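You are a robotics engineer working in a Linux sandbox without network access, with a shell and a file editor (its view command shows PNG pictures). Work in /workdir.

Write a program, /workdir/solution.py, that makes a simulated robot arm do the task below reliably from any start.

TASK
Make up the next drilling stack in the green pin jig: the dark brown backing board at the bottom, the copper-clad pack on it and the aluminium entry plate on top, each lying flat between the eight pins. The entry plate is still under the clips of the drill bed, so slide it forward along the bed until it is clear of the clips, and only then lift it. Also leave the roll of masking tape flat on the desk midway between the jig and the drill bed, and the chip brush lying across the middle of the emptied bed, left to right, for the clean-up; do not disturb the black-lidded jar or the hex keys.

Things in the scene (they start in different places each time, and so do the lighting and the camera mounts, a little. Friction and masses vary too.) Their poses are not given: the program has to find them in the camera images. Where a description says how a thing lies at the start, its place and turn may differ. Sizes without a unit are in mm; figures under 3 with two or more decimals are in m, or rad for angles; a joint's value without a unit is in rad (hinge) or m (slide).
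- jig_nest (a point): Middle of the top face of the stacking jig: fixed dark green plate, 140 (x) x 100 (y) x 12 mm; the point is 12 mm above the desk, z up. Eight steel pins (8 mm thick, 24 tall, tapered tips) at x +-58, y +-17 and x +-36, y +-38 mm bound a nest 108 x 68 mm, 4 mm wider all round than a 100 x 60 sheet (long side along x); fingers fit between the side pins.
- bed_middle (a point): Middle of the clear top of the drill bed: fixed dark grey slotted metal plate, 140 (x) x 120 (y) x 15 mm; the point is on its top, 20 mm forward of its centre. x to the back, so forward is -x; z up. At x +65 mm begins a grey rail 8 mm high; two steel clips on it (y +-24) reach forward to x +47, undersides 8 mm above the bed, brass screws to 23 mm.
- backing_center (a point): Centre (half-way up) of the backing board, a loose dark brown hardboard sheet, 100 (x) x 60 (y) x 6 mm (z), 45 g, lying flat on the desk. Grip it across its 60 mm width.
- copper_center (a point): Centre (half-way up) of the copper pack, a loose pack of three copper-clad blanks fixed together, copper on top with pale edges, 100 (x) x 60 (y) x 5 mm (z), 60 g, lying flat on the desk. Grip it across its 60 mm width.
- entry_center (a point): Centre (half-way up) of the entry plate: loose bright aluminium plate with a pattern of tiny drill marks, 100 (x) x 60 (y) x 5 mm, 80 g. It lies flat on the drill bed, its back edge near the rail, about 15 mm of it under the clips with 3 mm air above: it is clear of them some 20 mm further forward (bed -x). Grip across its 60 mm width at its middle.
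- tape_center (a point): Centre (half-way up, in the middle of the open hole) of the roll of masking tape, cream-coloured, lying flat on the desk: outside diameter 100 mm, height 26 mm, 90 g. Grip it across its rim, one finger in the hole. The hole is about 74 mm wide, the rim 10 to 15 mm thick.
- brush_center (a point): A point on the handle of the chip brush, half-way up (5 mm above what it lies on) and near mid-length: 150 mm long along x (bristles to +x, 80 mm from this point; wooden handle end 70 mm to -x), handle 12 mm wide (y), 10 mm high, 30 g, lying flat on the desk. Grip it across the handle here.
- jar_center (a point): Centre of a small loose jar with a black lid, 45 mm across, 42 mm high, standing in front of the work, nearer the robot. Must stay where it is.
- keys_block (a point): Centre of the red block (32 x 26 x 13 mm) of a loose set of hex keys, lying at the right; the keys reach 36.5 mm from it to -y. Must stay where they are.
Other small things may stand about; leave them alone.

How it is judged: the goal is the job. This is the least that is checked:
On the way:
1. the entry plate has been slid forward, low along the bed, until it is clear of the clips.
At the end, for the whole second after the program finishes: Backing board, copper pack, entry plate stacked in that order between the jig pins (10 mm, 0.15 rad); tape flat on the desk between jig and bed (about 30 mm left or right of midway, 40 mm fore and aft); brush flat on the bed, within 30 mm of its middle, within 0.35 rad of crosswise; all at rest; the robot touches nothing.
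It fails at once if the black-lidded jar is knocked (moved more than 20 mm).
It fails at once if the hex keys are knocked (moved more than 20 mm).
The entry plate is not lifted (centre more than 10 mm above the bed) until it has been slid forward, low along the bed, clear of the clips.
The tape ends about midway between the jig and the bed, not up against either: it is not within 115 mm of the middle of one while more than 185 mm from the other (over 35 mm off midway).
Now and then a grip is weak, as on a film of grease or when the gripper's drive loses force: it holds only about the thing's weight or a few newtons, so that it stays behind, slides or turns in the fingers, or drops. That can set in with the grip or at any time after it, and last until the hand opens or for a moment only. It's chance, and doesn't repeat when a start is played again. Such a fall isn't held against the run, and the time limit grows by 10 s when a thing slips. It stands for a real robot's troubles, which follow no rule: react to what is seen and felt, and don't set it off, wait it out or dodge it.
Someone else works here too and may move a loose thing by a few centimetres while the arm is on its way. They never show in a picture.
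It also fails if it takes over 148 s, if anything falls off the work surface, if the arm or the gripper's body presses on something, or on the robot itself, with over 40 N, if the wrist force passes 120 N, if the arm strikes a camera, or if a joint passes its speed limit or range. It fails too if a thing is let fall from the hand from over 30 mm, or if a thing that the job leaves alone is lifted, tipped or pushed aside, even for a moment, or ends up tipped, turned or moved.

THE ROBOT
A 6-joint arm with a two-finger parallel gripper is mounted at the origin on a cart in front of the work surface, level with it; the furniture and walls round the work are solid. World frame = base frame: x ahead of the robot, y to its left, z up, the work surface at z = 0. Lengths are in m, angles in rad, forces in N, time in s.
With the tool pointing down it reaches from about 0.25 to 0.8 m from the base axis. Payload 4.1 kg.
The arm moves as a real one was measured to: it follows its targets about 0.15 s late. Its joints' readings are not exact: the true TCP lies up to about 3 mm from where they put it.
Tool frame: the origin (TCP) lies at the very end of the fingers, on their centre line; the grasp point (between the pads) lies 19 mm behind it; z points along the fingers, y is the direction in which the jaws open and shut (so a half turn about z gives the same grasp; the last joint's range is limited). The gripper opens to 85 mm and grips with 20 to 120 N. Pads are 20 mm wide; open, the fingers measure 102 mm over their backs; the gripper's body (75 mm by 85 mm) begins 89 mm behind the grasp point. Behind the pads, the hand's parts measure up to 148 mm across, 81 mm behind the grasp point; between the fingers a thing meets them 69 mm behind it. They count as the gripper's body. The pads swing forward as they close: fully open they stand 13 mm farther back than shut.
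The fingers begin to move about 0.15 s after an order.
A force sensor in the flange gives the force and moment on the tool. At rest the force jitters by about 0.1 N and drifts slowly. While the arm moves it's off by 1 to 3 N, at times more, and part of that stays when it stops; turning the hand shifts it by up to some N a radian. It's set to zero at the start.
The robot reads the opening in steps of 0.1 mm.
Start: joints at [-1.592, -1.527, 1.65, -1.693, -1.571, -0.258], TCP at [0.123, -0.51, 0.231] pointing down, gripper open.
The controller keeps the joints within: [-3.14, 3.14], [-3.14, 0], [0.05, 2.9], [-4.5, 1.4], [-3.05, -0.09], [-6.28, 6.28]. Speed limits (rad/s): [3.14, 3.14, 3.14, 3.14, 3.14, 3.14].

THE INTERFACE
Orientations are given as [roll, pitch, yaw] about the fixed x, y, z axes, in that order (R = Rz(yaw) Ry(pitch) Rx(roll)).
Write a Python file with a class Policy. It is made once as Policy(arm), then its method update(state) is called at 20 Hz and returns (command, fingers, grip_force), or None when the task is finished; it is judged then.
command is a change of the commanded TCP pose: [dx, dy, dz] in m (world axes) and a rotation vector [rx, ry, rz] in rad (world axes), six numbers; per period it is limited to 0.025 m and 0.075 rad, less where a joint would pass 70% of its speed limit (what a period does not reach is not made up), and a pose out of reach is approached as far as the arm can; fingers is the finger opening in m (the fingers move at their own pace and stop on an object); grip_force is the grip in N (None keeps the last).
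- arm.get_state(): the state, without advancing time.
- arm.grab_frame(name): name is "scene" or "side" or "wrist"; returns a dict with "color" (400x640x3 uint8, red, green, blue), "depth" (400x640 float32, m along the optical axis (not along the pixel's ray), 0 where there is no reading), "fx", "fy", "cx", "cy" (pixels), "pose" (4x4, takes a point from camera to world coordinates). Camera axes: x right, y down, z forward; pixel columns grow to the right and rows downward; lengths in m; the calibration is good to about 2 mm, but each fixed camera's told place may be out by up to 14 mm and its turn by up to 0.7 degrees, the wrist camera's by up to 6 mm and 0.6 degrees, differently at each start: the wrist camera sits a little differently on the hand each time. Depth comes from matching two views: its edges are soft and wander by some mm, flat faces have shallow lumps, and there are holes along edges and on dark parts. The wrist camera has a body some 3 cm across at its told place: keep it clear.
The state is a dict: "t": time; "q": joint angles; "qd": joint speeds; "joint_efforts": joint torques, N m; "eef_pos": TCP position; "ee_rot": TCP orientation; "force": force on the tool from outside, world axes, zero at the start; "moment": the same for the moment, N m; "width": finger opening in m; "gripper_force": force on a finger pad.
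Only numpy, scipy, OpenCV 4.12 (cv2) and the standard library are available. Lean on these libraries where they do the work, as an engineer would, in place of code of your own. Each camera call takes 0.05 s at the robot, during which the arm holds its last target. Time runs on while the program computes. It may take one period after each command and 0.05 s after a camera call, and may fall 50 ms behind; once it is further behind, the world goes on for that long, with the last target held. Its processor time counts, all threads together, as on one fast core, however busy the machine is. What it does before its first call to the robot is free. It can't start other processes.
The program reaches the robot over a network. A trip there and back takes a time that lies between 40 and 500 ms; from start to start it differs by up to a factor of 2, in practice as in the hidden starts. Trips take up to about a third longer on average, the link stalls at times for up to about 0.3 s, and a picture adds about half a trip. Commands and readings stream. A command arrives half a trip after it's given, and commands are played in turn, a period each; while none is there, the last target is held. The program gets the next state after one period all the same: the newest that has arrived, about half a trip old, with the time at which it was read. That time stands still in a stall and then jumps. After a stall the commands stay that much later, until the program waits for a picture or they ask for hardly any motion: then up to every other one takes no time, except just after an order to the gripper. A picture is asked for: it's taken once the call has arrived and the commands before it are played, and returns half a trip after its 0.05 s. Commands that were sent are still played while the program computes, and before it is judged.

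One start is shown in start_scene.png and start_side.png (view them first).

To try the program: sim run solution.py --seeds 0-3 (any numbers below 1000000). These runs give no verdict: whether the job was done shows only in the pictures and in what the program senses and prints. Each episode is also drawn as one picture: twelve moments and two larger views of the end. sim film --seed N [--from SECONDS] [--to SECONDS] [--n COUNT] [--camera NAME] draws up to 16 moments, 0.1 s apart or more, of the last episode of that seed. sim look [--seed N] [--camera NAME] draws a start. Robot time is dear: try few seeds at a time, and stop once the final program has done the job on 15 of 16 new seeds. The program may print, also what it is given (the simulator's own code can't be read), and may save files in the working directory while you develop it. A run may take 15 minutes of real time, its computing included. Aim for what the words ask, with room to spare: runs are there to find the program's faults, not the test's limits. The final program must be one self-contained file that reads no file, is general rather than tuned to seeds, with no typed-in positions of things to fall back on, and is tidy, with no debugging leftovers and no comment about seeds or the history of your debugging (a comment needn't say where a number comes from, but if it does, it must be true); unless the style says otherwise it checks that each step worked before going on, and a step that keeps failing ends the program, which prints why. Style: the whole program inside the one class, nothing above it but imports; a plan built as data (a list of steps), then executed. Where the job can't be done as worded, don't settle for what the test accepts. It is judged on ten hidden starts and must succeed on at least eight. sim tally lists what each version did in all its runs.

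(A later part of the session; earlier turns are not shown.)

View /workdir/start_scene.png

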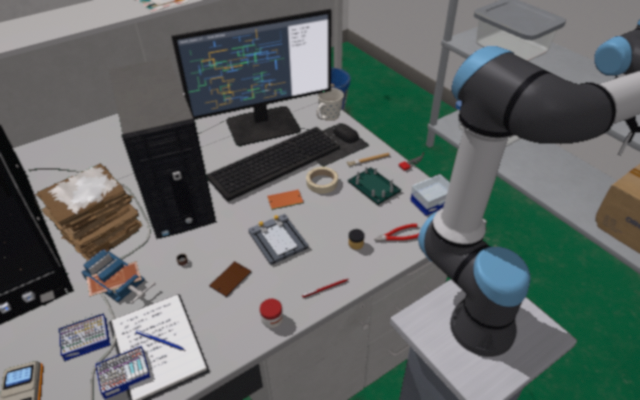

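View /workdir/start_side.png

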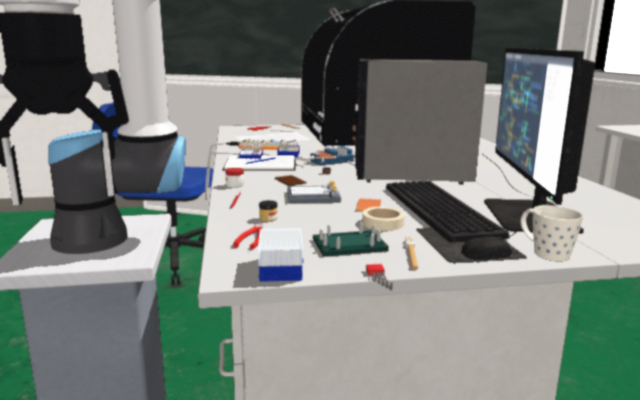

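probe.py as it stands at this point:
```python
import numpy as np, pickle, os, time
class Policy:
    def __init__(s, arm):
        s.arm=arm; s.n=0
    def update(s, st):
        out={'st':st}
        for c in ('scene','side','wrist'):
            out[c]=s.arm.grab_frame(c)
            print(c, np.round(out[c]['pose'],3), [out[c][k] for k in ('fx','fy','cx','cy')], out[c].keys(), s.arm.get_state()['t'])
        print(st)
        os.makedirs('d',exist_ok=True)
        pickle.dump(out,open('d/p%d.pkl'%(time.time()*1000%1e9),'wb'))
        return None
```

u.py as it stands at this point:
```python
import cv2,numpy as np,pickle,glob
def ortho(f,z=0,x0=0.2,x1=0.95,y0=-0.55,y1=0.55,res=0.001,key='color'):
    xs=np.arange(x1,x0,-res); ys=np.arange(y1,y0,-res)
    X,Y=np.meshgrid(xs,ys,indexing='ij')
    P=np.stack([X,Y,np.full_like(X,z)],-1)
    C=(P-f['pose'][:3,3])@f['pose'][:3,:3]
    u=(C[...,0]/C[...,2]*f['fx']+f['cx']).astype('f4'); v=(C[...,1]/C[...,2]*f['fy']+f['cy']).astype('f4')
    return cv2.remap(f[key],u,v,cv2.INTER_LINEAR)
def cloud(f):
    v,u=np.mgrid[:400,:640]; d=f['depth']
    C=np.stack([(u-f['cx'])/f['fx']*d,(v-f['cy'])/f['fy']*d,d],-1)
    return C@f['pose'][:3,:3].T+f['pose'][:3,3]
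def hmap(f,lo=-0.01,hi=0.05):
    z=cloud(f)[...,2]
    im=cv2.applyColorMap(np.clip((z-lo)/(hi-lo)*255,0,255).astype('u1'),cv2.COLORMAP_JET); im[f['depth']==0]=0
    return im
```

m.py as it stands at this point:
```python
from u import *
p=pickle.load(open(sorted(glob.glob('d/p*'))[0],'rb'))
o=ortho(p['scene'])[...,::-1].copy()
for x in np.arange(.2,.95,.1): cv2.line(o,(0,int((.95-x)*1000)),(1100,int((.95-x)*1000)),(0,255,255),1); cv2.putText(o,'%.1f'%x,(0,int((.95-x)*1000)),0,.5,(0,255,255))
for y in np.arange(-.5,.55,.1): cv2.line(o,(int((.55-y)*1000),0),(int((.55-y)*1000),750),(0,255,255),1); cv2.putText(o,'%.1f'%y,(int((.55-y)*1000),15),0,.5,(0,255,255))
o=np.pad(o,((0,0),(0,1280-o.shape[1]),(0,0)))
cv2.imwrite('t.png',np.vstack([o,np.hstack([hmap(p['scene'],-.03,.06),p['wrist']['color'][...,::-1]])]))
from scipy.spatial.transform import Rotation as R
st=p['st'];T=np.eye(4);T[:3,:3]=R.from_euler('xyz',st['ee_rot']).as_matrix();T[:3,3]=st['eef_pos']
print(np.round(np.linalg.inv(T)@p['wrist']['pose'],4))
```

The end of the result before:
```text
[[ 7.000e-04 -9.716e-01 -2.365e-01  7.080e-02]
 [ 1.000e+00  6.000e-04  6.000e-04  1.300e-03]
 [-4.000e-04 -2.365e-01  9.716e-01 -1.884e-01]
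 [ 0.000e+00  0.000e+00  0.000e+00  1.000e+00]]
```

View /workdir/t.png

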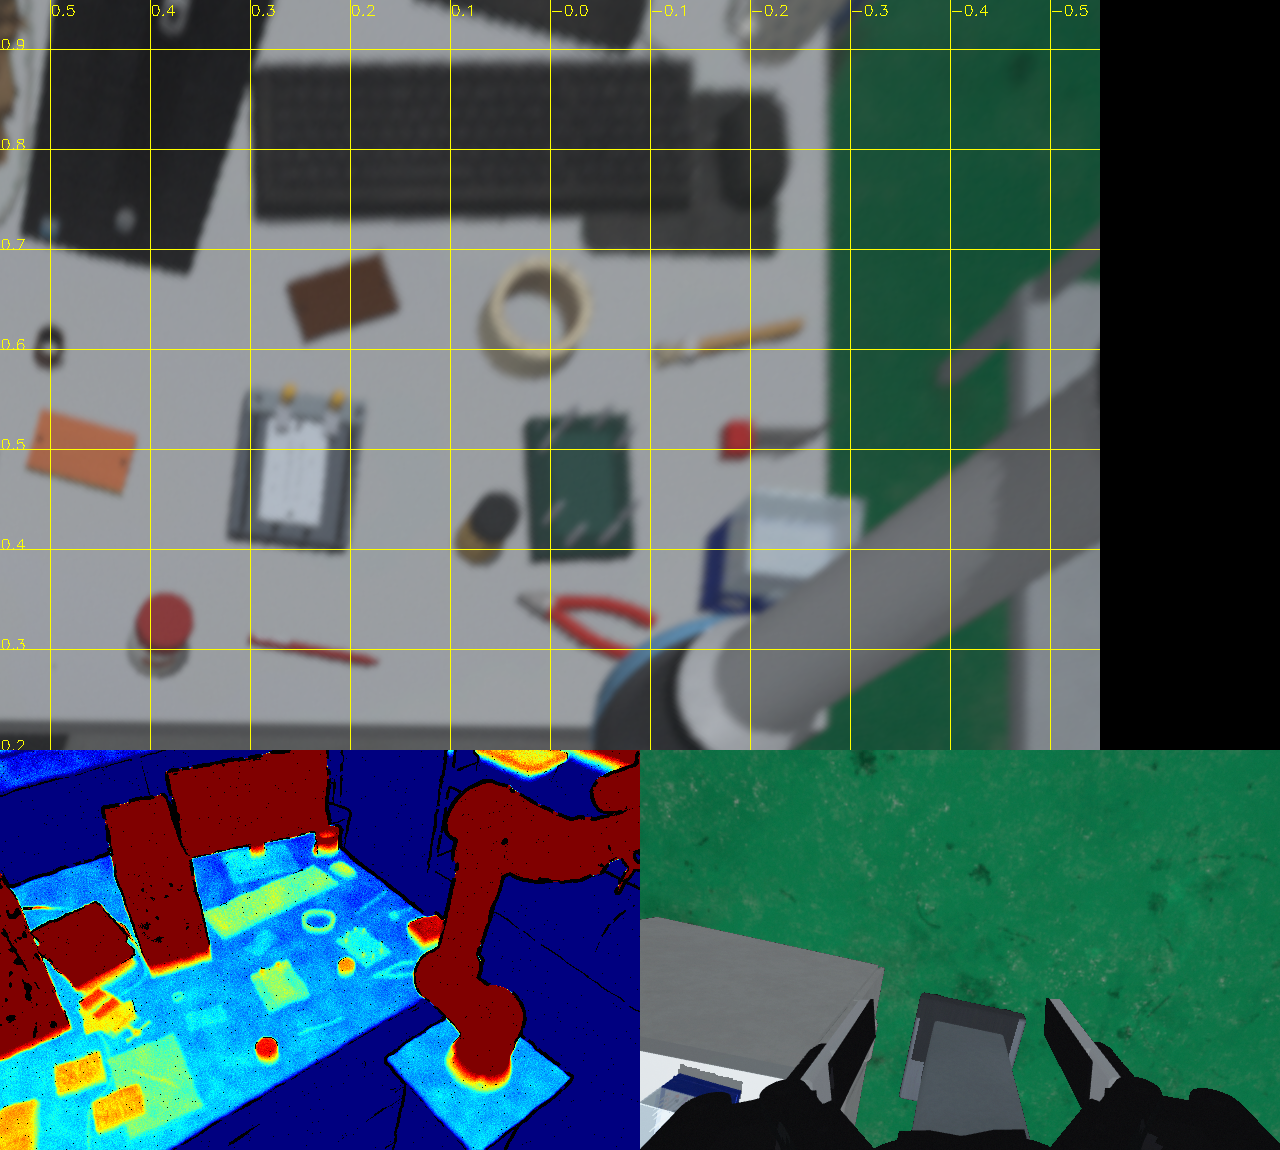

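```bash
cd /workdir; cat > probe.py <<'E'
import numpy as np, pickle, os, time
from scipy.spatial.transform import Rotation as R
class Policy:
    def __init__(s, arm):
        s.arm=arm; s.g=None; s.w=0.085; s.log=[]; s.fr=[]
    def update(s, st):
        s.st=st
        if s.g is None:
            s.p=st['eef_pos'].copy(); s.r=R.from_euler('xyz',st['ee_rot']); s.g=s.run()
        c=next(s.g,None)
        s.log.append((st,s.p.copy(),s.w))
        return None if c is None else (c,s.w,40)
    def move(s,p,yaw,v=0.35,pitch=0):
        p=np.array(p); r=R.from_euler('xyz',[np.pi,pitch,yaw]); d=p-s.p; w=(r*s.r.inv()).as_rotvec()
        n=int(np.ceil(max(np.linalg.norm(d)/v*1.57,np.linalg.norm(w)/1.2*1.57,np.sqrt(np.linalg.norm(d)*4.93/1.5),.2)*20))
        for k in np.diff((1-np.cos(np.linspace(0,np.pi,n+1)))/2):
            s.p=s.p+d*k
            yield np.r_[d*k,w*k]
        s.r=r
    def hold(s,n):
        for i in range(n): yield np.zeros(6)
    def snap(s,c='wrist'):
        yield from s.hold(6)
        f=s.arm.grab_frame(c); f['st']=s.arm.get_state(); f['cmd']=s.p.copy(); s.fr.append(f)
        print(round(f['st']['t'],2),round(s.st['t'],2),np.round((f['st']['eef_pos']-s.p)*1000,2),np.round(f['st']['force'],2))
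    def run(s):
        yield from s.snap('scene')
        for p,y,pi in [((.46,-.08,.24),0,-.15),((.46,.3,.24),0,-.15),((.47,.26,.10),0,0),((.47,.26,.10),-1.57,0),((.64,.2,.10),-1.57,0),((.64,.0,.10),-1.57,0),((.62,-.18,.10),-1.57,0),((.47,-.03,.10),0,0),((.53,.115,.10),0,0)]:
            yield from s.move(p,y,pitch=pi); yield from s.snap()
        for w in (0.06,0.012):
            s.w=w
            yield from s.move((.53,.115,.012),0); yield from s.hold(15); yield from s.snap()
            f0=s.st['force'].copy()
            while s.st['force'][2]-f0[2]<15 and s.p[2]>-.02:
                s.p[2]-=.0002; yield np.array([0,0,-.0002,0,0,0])
            yield from s.hold(15)
            yield from s.move((.53,.115,.03),0)
        pickle.dump((s.fr,s.log),open('d/q%d.pkl'%(time.time()*1000%1e9),'wb'))
E
sim run probe.py --seeds 0-2; ls d pics
```

```text
seed 0: ran (32.12 s)
  peaks (forces smoothed over 0.04 s; joint_speed as a share of its limit): {'wrist_N': 58.61, 'joint_speed': 0.36}
  printed:
    0.46 0.26 [ 0.01  0.   -0.01] [ 0.04 -0.17  0.08]
    3.45 3.27 [-0.02 -0.04  0.  ] [-7.73 -4.14 -1.03]
    5.7 5.49 [ 0.   -0.04 -0.01] [-7.58 -4.14 -1.13]
    6.89 6.68 [0.   0.01 0.07] [-7.64 -3.63  0.55]
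    9.45 9.29 [-0.    0.   -0.01] [ 1.45 -0.22  0.39]
    10.82 10.62 [-0.1   0.01 -0.04] [ 1.   -0.24  0.04]
    12.2 12.02 [ 0.    0.08 -0.  ] [ 1.61  0.02 -0.04]
    13.53 13.35 [0.01 0.09 0.  ] [ 1.17  0.39 -0.13]
    16.12 15.93 [ 0.03 -0.03  0.01] [-7.33 -3.74 -0.15]
    17.37 17.15 [-0.05 -0.1  -0.02] [-7.76 -4.32 -0.31]
    19.16 18.97 [ 0.01 -0.01 -0.  ] [-7.59 -4.07  0.4 ]
    26.3 26.11 [0.01 0.   0.  ] [-7.33 -3.66  0.38]
seed 1: ran (32.72 s)
  peaks (forces smoothed over 0.04 s; joint_speed as a share of its limit): {'wrist_N': 44.36, 'joint_speed': 0.37}
  printed:
    0.5 0.24 [0. 0. 0.] [ 0.17 -0.07  0.23]
    3.56 3.3 [-0.01 -0.   -0.  ] [0.73 5.27 0.61]
    5.84 5.61 [-0.   -0.05 -0.  ] [1.09 4.89 0.7 ]
    7.11 6.86 [-0.    0.01  0.08] [1.82 5.91 0.6 ]
    9.77 9.51 [0.   0.   0.01] [-0.55 -0.28  0.69]
    11.17 10.89 [-0.08  0.02 -0.02] [-0.77 -0.4  -0.1 ]
    12.62 12.35 [-0.    0.08 -0.01] [-0.72  0.14  0.58]
    14.03 13.78 [ 0.    0.07 -0.  ] [-0.51 -0.07 -0.41]
    16.68 16.43 [ 0.02 -0.    0.  ] [1.8  5.29 0.1 ]
    17.96 17.73 [-0.06 -0.12 -0.02] [ 1.4   5.53 -0.24]
    19.8 19.56 [ 0.01 -0.01  0.  ] [1.7  5.03 0.67]
    27.01 26.65 [0.01 0.01 0.02] [1.61 5.49 0.43]
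seed 2: ran (32.75 s)
  peaks (forces smoothed over 0.04 s; joint_speed as a share of its limit): {'wrist_N': 44.33, 'joint_speed': 0.37}; upsets: ['backing_board was moved 19 mm at 12.3 s']
  printed:
    0.59 0.25 [-0.01 -0.01  0.01] [ 0.11 -0.19 -0.08]
    3.62 3.4 [-0.04 -0.03 -0.02] [-0.37  1.09  0.25]
    5.92 5.68 [-0.02 -0.06 -0.02] [-0.97  1.15  0.66]
    7.17 6.93 [-0.01  0.01  0.08] [-0.4   2.14  0.45]
    9.88 9.57 [-0.   -0.01 -0.  ] [-0.26 -0.28  0.53]
    11.28 11.04 [-0.1   0.   -0.04] [-0.66  0.    0.41]
    12.72 12.49 [-0.02  0.07 -0.01] [ 0.02 -0.36  0.05]
    14.12 13.87 [-0.01  0.07 -0.01] [-0.17 -0.24 -0.53]
    16.77 16.53 [ 0.01 -0.02  0.01] [ 0.12  1.61 -0.02]
    18.07 17.82 [-0.15 -0.28 -0.03] [-0.34  1.35  0.25]
    19.91 19.68 [-0.01 -0.01  0.  ] [-0.4   1.84  0.17]
    27.02 26.77 [-0.03  0.   -0.01] [-0.63  1.21  0.14]
seed 0 drawn, picture: /workdir/pics/film_5_0.png
seed 1 drawn, picture: /workdir/pics/film_5_1.png
seed 2 drawn, picture: /workdir/pics/film_5_2.png
3 run
d:
p213869758.pkl
p213869816.pkl
q214024454.pkl
q214024585.pkl
q214024924.pkl

pics:
film_5_0.png
film_5_1.png
film_5_2.png
look_1.png
look_2.png
look_3.png
look_4.png
look_5.png
look_6.png
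```

```bash
cd /workdir; cat > m.py <<'E'
from u import *
for k,fn in enumerate(sorted(glob.glob('d/q*'))):
    fr,log=pickle.load(open(fn,'rb'))
    ims=[f['color'][...,::-1] for f in fr]
    cv2.imwrite(f't{k}.png',np.vstack([np.hstack(ims[i:i+3]) for i in (0,3,6,9)]))
    ims=[hmap(f,-.01,.04) for f in fr]
    cv2.imwrite(f'h{k}.png',np.vstack([np.hstack(ims[i:i+3]) for i in (0,3,6,9)]))
    for st,p,w in log:
        if st['t']>19 and (st['force'][2]>2 and k<2): print(round(st['t'],2),np.round([p[2]*1e3,st['eef_pos'][2]*1e3,st['force'][2],st['width']*1e3,st['gripper_force']],2))
    print()
E
python3 m.py
```

View /workdir/t0.png

View /workdir/h0.png

```text
23.57 [-5.8  -4.05  6.16 60.    2.91]
23.61 [-6.   -4.1   9.18 60.    4.42]
23.67 [-6.2  -4.15 13.41 60.    6.61]
23.72 [-6.2  -4.21 17.44 60.    8.47]
23.77 [-6.2  -4.25 21.11 60.   10.34]
23.81 [-6.2  -4.29 24.25 60.   11.89]
23.87 [-6.2  -4.35 28.51 60.   14.08]
23.92 [-6.2  -4.39 32.95 60.   16.3 ]
23.96 [-6.2  -4.41 36.45 60.   18.06]
24.02 [-6.2  -4.45 40.32 60.   20.11]
24.05 [-6.2  -4.47 41.41 60.   20.67]
24.06 [-6.2  -4.47 41.66 60.   20.76]
24.06 [-6.2  -4.47 41.66 60.   20.76]
24.06 [-6.2  -4.47 41.66 60.   20.76]
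24.06 [-6.2  -4.47 41.66 60.   20.76]
24.32 [-6.2  -4.46 42.99 60.   21.45]
24.35 [-6.2  -4.47 42.96 60.   21.45]
24.41 [-6.2  -4.48 43.21 60.   21.46]
24.47 [-4.41 -4.48 43.18 60.   21.46]
24.52 [ 0.61 -4.46 43.25 60.   21.46]
24.57 [ 7.87 -4.47 43.04 60.   21.46]
24.6 [15.93 -4.45 40.56 60.   20.15]
24.65 [23.19 -4.22 19.98 60.    9.89]
29.44 [-0.8   1.28  3.55 12.05  1.87]
29.49 [-1.    1.22  8.34 12.05  3.97]
29.54 [-1.2   1.16 12.53 12.05  6.11]
29.6 [-1.2   1.14 17.41 12.05  8.57]
29.65 [-1.2   1.11 21.3  12.05 10.66]
29.7 [-1.2   1.07 25.47 12.05 12.76]
29.73 [-1.2   1.06 28.73 12.05 14.16]
29.8 [-1.2   1.01 34.31 12.05 16.96]
29.85 [-1.2   0.98 38.23 12.05 19.06]
29.9 [-1.2   0.96 42.44 12.05 21.17]
29.94 [-1.2   0.92 45.97 12.05 22.92]
30.0 [-1.2   0.89 49.64 12.05 24.77]
30.05 [-1.2   0.87 50.98 12.05 25.41]
30.1 [-1.2   0.88 51.83 12.05 25.7 ]
30.15 [-1.2   0.87 52.03 12.05 25.83]
30.15 [-1.2   0.87 52.03 12.05 25.83]
30.15 [-1.2   0.87 52.03 12.05 25.83]
30.15 [-1.2   0.87 52.03 12.05 25.83]
30.35 [ 0.34  0.87 51.95 12.05 25.94]
30.38 [ 4.67  0.86 51.82 12.05 25.95]
30.44 [10.93  0.88 52.43 12.05 25.95]
30.5 [17.87  0.87 52.17 12.05 25.95]
30.54 [24.13  0.91 48.04 12.05 23.85]
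30.6 [28.46  1.2  13.12 12.05  6.4 ]

24.1 [-5.4  -4.02  3.68 60.    1.73]
24.16 [-5.6  -4.1   8.73 60.    4.13]
24.21 [-5.8  -4.13 12.39 60.    6.  ]
24.26 [-5.8  -4.19 16.13 60.    7.86]
24.31 [-5.8  -4.23 19.85 60.    9.73]
24.36 [-5.8  -4.28 23.51 60.   11.59]
24.41 [-5.8  -4.33 27.17 60.   13.46]
24.44 [-5.8  -4.37 29.77 60.   14.82]
24.5 [-5.8  -4.39 32.95 60.   16.34]
24.56 [-5.8  -4.41 34.13 60.   16.88]
24.61 [-5.8  -4.41 34.77 60.   17.08]
24.66 [-5.8  -4.41 34.56 60.   17.17]
24.71 [-5.8  -4.4  34.51 60.   17.21]
24.76 [-5.8  -4.4  34.89 60.   17.23]
24.81 [-5.8  -4.41 34.96 60.   17.24]
24.86 [-5.8  -4.4  35.09 60.   17.25]
24.91 [-5.8  -4.4  34.75 60.   17.24]
24.95 [-5.8  -4.4  34.93 60.   17.25]
25.01 [-4.03 -4.4  34.92 60.   17.25]
25.06 [ 0.94 -4.39 34.65 60.   17.25]
25.11 [ 8.12 -4.41 34.89 60.   17.25]
25.15 [16.08 -4.4  34.97 60.   17.25]
25.19 [23.26 -4.39 34.58 60.   17.16]
25.26 [28.23 -4.13 13.14 60.    6.46]
30.01 [-0.2   1.25  5.89 12.05  2.58]
30.06 [-0.4   1.21  9.94 12.05  4.65]
30.11 [-0.6   1.16 14.38 12.05  6.82]
30.15 [-0.6   1.14 17.97 12.05  8.58]
30.21 [-0.6   1.11 22.33 12.05 11.02]
30.26 [-0.6   1.08 26.69 12.05 13.12]
30.3 [-0.6   1.05 30.35 12.05 14.87]
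30.36 [-0.6   1.01 34.99 12.05 17.31]
30.41 [-0.6   1.   37.84 12.05 18.61]
30.46 [-0.6   0.97 38.79 12.05 19.17]
30.49 [-0.6   0.98 38.74 12.05 19.36]
30.53 [-0.6   0.98 39.35 12.05 19.49]
30.61 [-0.6   0.97 39.86 12.05 19.59]
30.66 [-0.6   0.97 39.6  12.05 19.61]
30.71 [-0.6   0.97 39.93 12.05 19.62]
30.76 [-0.6   0.96 39.65 12.05 19.64]
30.8 [-0.6   0.96 39.79 12.05 19.64]
30.85 [-0.6   0.97 39.81 12.05 19.64]
30.9 [ 0.92  0.96 39.68 12.05 19.64]
30.96 [ 5.16  0.97 39.75 12.05 19.64]
31.01 [11.3   0.98 39.86 12.05 19.64]
31.06 [18.1   0.97 39.82 12.05 19.64]
31.11 [24.24  0.98 39.34 12.05 19.55]
31.16 [28.48  1.08 27.02 12.05 13.48]
```

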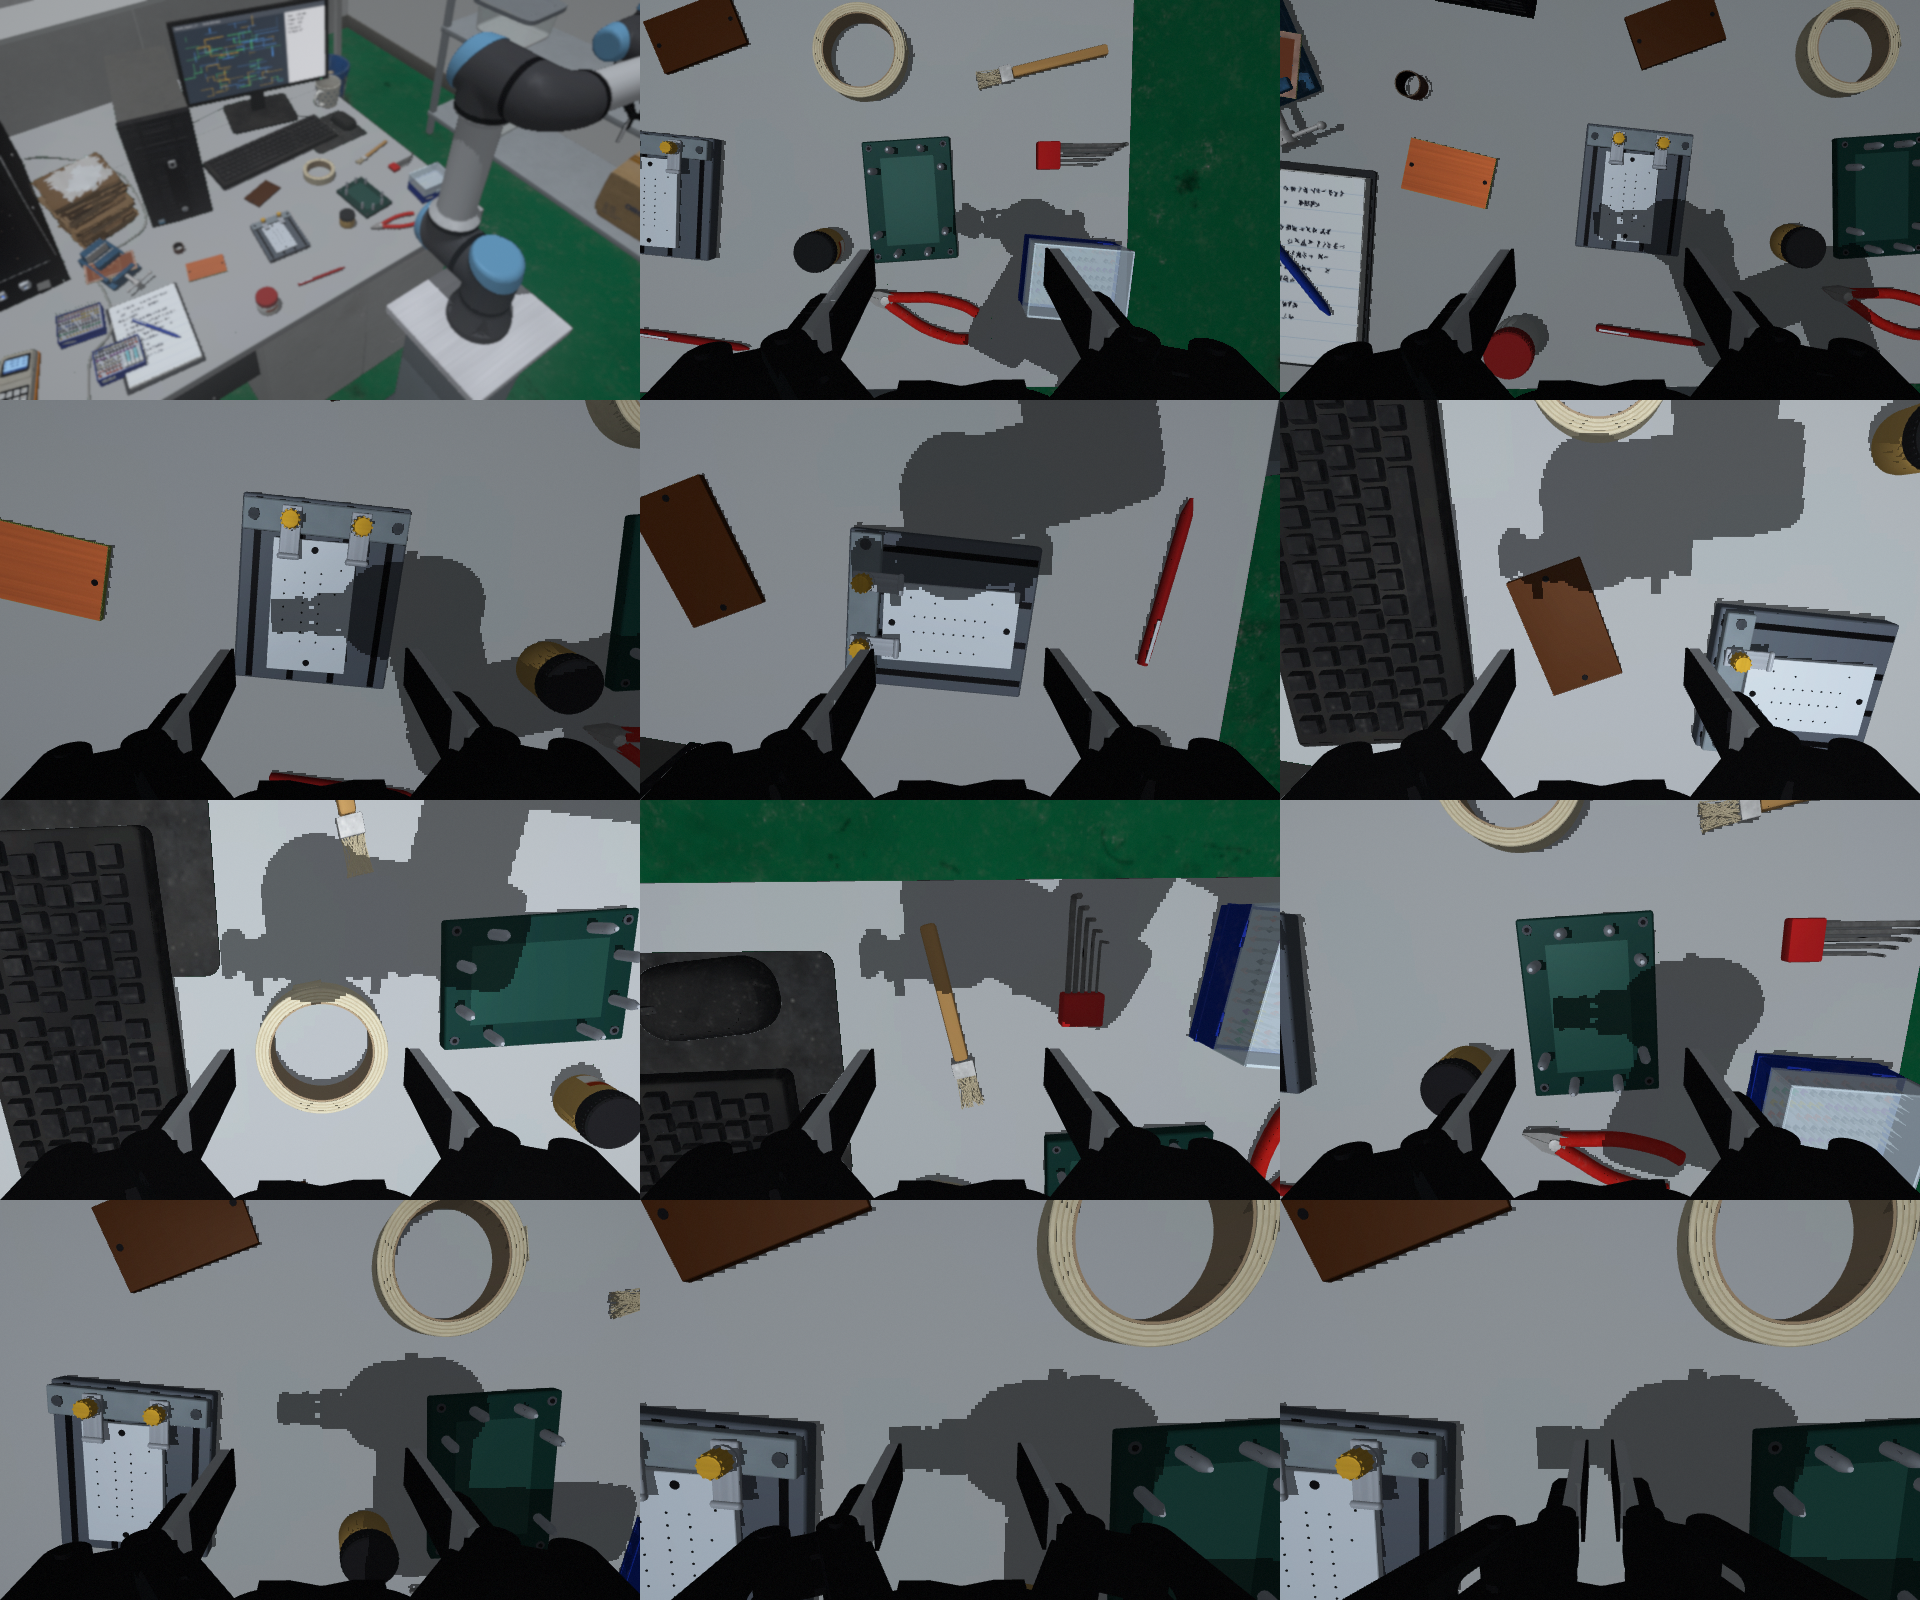

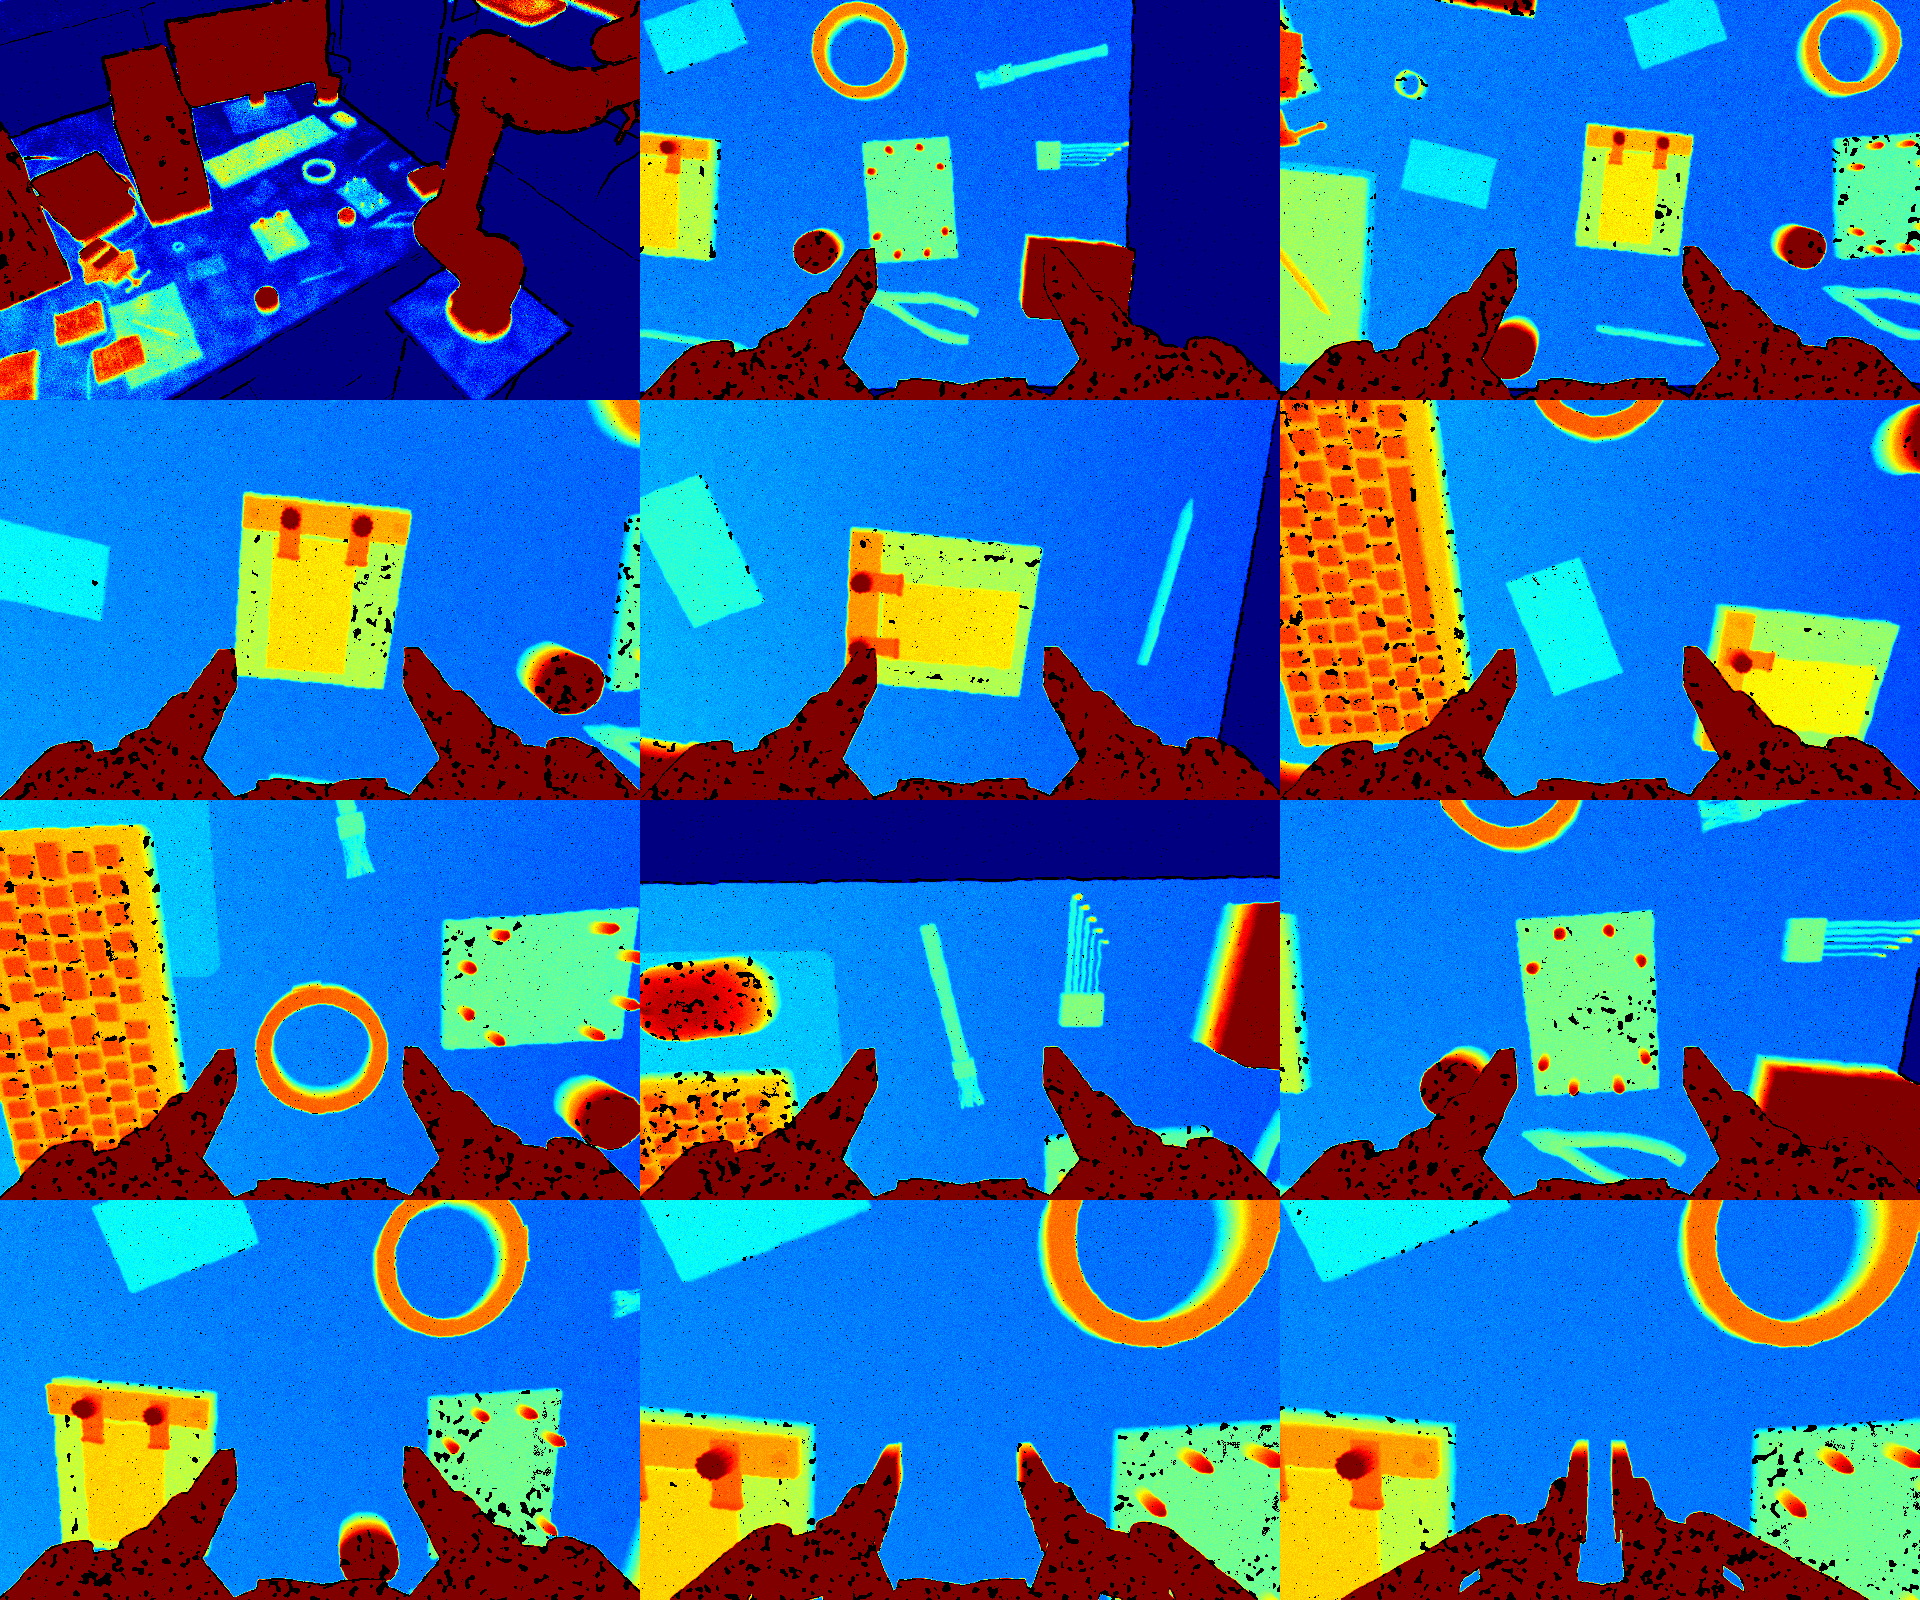

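```bash
cd /workdir; cat > m.py <<'E'
from u import *
from scipy.spatial.transform import Rotation as R
for k,fn in enumerate(sorted(glob.glob('d/q*'))):
    fr,log=pickle.load(open(fn,'rb'))
    c=[(round(st['eef_pos'][2]*1e3+st['force'][2]*.011,2),round(st['width']*1e3)) for st,p,w in log if 8<st['force'][2]<14 and st['qd'].__abs__().max()<.01]; print(c)
    for f in fr[1:]:
        P=cloud(f)[f['depth']>0][::7]; c=f['pose'][:3,3]; m=abs(P[:,2])<.012
        A=np.c_[P[:,:2]-f['cmd'][:2],np.ones(len(P))]
        for t in (.004,.002,.0012,.0012):
            w=np.linalg.lstsq(A[m],P[m,2],rcond=None)[0]; r=P[:,2]-A@w; m=abs(r)<t
        st=f['st'];T=np.eye(4);T[:3,:3]=R.from_euler('xyz',st['ee_rot']).as_matrix();T[:3,3]=st['eef_pos']
        n=T[:3,:3].T@np.r_[-w[:2],1]
        Q=(cloud(f)-T[:3,3])@T[:3,:3]; Q=Q[(f['depth']>0)&(abs(Q[...,2]+.03)<.008)&(abs(Q[...,0])<.02)&(abs(Q[...,1])<.06)]
        l,rr=Q[Q[:,1]<0],Q[Q[:,1]>0]
        print(np.round(f['cmd'],2),'slope',np.round(np.degrees(w[:2]),2),'tool',np.round(np.degrees(n[:2]),2),'z at tcp',round(w[2]*1e3,2),'sd',round(r[m].std()*1e3,2),'fing',np.round([np.median(l[:,1])*1e3,np.median(rr[:,1])*1e3,(np.median(l[:,1])+np.median(rr[:,1]))*500,np.percentile(Q[:,0],85)*1e3],1))
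E
python3 m.py
```

View /workdir/t2.png

```text
[(np.float64(-3.99), 60), (np.float64(-4.01), 60), (np.float64(1.32), 12), (np.float64(1.3), 12)]
[ 0.46 -0.08  0.24] slope [-0.21  0.16] tool [8.77 0.16] z at tcp 1.58 sd 0.6 fing [-41.7  43.9   1.1   7. ]
[0.46 0.3  0.24] slope [-0.02  0.21] tool [8.58 0.21] z at tcp 1.97 sd 0.61 fing [-41.6  43.9   1.1   7.1]
[0.47 0.26 0.1 ] slope [-0.04  0.27] tool [0.05 0.28] z at tcp 2.37 sd 0.57 fing [-41.8  43.6   0.9   7. ]
[0.47 0.26 0.1 ] slope [0.6  0.01] tool [0.01 0.6 ] z at tcp 2.38 sd 0.57 fing [-41.8  43.7   0.9   7.1]
[0.64 0.2  0.1 ] slope [ 0.6  -0.02] tool [-0.02  0.61] z at tcp 2.8 sd 0.57 fing [-41.5  43.9   1.2   7.1]
[0.64 0.   0.1 ] slope [ 0.63 -0.11] tool [-0.11  0.63] z at tcp 2.88 sd 0.59 fing [-41.9  43.6   0.9   6.8]
[ 0.62 -0.18  0.1 ] slope [ 0.54 -0.  ] tool [-0.    0.54] z at tcp 2.84 sd 0.58 fing [-41.8  43.7   1.    6.8]
[ 0.47 -0.03  0.1 ] slope [-0.17  0.23] tool [0.17 0.23] z at tcp 2.21 sd 0.57 fing [-41.7  43.7   1.    7.1]
[0.53 0.12 0.1 ] slope [-0.09  0.24] tool [0.08 0.24] z at tcp 2.41 sd 0.57 fing [-41.4  43.9   1.3   6.9]
[0.53 0.12 0.01] slope [-0.08  0.24] tool [0.08 0.24] z at tcp 2.38 sd 0.55 fing [-29.3  31.8   1.2   7.1]
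[0.53 0.12 0.01] slope [-0.09  0.24] tool [0.09 0.24] z at tcp 2.39 sd 0.55 fing [-8.1 10.3  1.1  7.1]
[(np.float64(-4.0), 60), (np.float64(-4.0), 60), (np.float64(1.32), 12)]
[ 0.46 -0.08  0.24] slope [-0.23 -0.17] tool [ 8.79 -0.18] z at tcp 1.49 sd 0.61 fing [-47.3  38.1  -4.6   7.8]
[0.46 0.3  0.24] slope [-0.05 -0.13] tool [ 8.61 -0.13] z at tcp 1.86 sd 0.61 fing [-47.2  38.2  -4.5   7.9]
[0.47 0.26 0.1 ] slope [-0.08 -0.07] tool [ 0.08 -0.07] z at tcp 1.94 sd 0.57 fing [-47.5  38.   -4.8   7.8]
[0.47 0.26 0.1 ] slope [0.26 0.04] tool [0.04 0.26] z at tcp 1.93 sd 0.57 fing [-47.4  38.   -4.7   8. ]
[0.64 0.2  0.1 ] slope [0.25 0.03] tool [0.03 0.25] z at tcp 2.34 sd 0.57 fing [-47.2  38.4  -4.4   7.9]
[0.64 0.   0.1 ] slope [ 0.28 -0.08] tool [-0.08  0.28] z at tcp 2.48 sd 0.59 fing [-47.4  38.   -4.7   7.8]
[ 0.62 -0.18  0.1 ] slope [0.23 0.07] tool [0.07 0.23] z at tcp 2.48 sd 0.59 fing [-47.4  38.1  -4.6   7.7]
[ 0.47 -0.03  0.1 ] slope [-0.2  -0.11] tool [ 0.2  -0.11] z at tcp 1.79 sd 0.57 fing [-47.4  38.1  -4.6   7.9]
[0.53 0.12 0.1 ] slope [-0.13 -0.1 ] tool [ 0.12 -0.1 ] z at tcp 1.97 sd 0.57 fing [-46.9  38.5  -4.2   7.9]
[0.53 0.12 0.01] slope [-0.12 -0.11] tool [ 0.12 -0.11] z at tcp 1.84 sd 0.55 fing [-34.8  25.9  -4.5   7.9]
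[0.53 0.12 0.01] slope [-0.13 -0.1 ] tool [ 0.13 -0.1 ] z at tcp 1.85 sd 0.55 fing [-13.2   4.7  -4.2   8.1]
[(np.float64(-3.98), 60), (np.float64(1.32), 12)]
[ 0.46 -0.08  0.24] slope [-0.07 -0.49] tool [ 8.63 -0.49] z at tcp -0.85 sd 0.61 fing [-42.4  42.9   0.3   6. ]
[0.46 0.3  0.24] slope [ 0.11 -0.45] tool [ 8.45 -0.45] z at tcp -0.45 sd 0.61 fing [-42.3  42.9   0.3   6.1]
[0.47 0.26 0.1 ] slope [ 0.08 -0.46] tool [-0.08 -0.46] z at tcp -0.03 sd 0.56 fing [-42.5  43.1   0.3   6. ]
[0.47 0.26 0.1 ] slope [-0.14 -0.12] tool [-0.12 -0.14] z at tcp -0.02 sd 0.57 fing [-42.4  42.9   0.3   6. ]
[0.64 0.2  0.1 ] slope [-0.14 -0.14] tool [-0.14 -0.14] z at tcp 0.39 sd 0.57 fing [-42.2  43.1   0.5   5.9]
[0.64 0.   0.1 ] slope [-0.07 -0.27] tool [-0.27 -0.07] z at tcp 0.6 sd 0.6 fing [-42.6  42.9   0.2   5.7]
[ 0.62 -0.18  0.1 ] slope [-0.17 -0.11] tool [-0.11 -0.17] z at tcp 0.49 sd 0.59 fing [-42.5  42.7   0.1   5.8]
[ 0.47 -0.03  0.1 ] slope [-0.05 -0.51] tool [ 0.05 -0.51] z at tcp -0.21 sd 0.57 fing [-42.4  42.8   0.2   6.1]
[0.53 0.12 0.1 ] slope [ 0.03 -0.49] tool [-0.04 -0.5 ] z at tcp -0.03 sd 0.57 fing [-41.4  43.9   1.2   5.6]
[0.53 0.12 0.01] slope [ 0.04 -0.49] tool [-0.04 -0.49] z at tcp -0.1 sd 0.55 fing [-30.1  30.6   0.3   6. ]
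[0.53 0.12 0.01] slope [ 0.05 -0.5 ] tool [-0.05 -0.5 ] z at tcp -0.1 sd 0.55 fing [-8.5  9.9  0.7  6.1]
```

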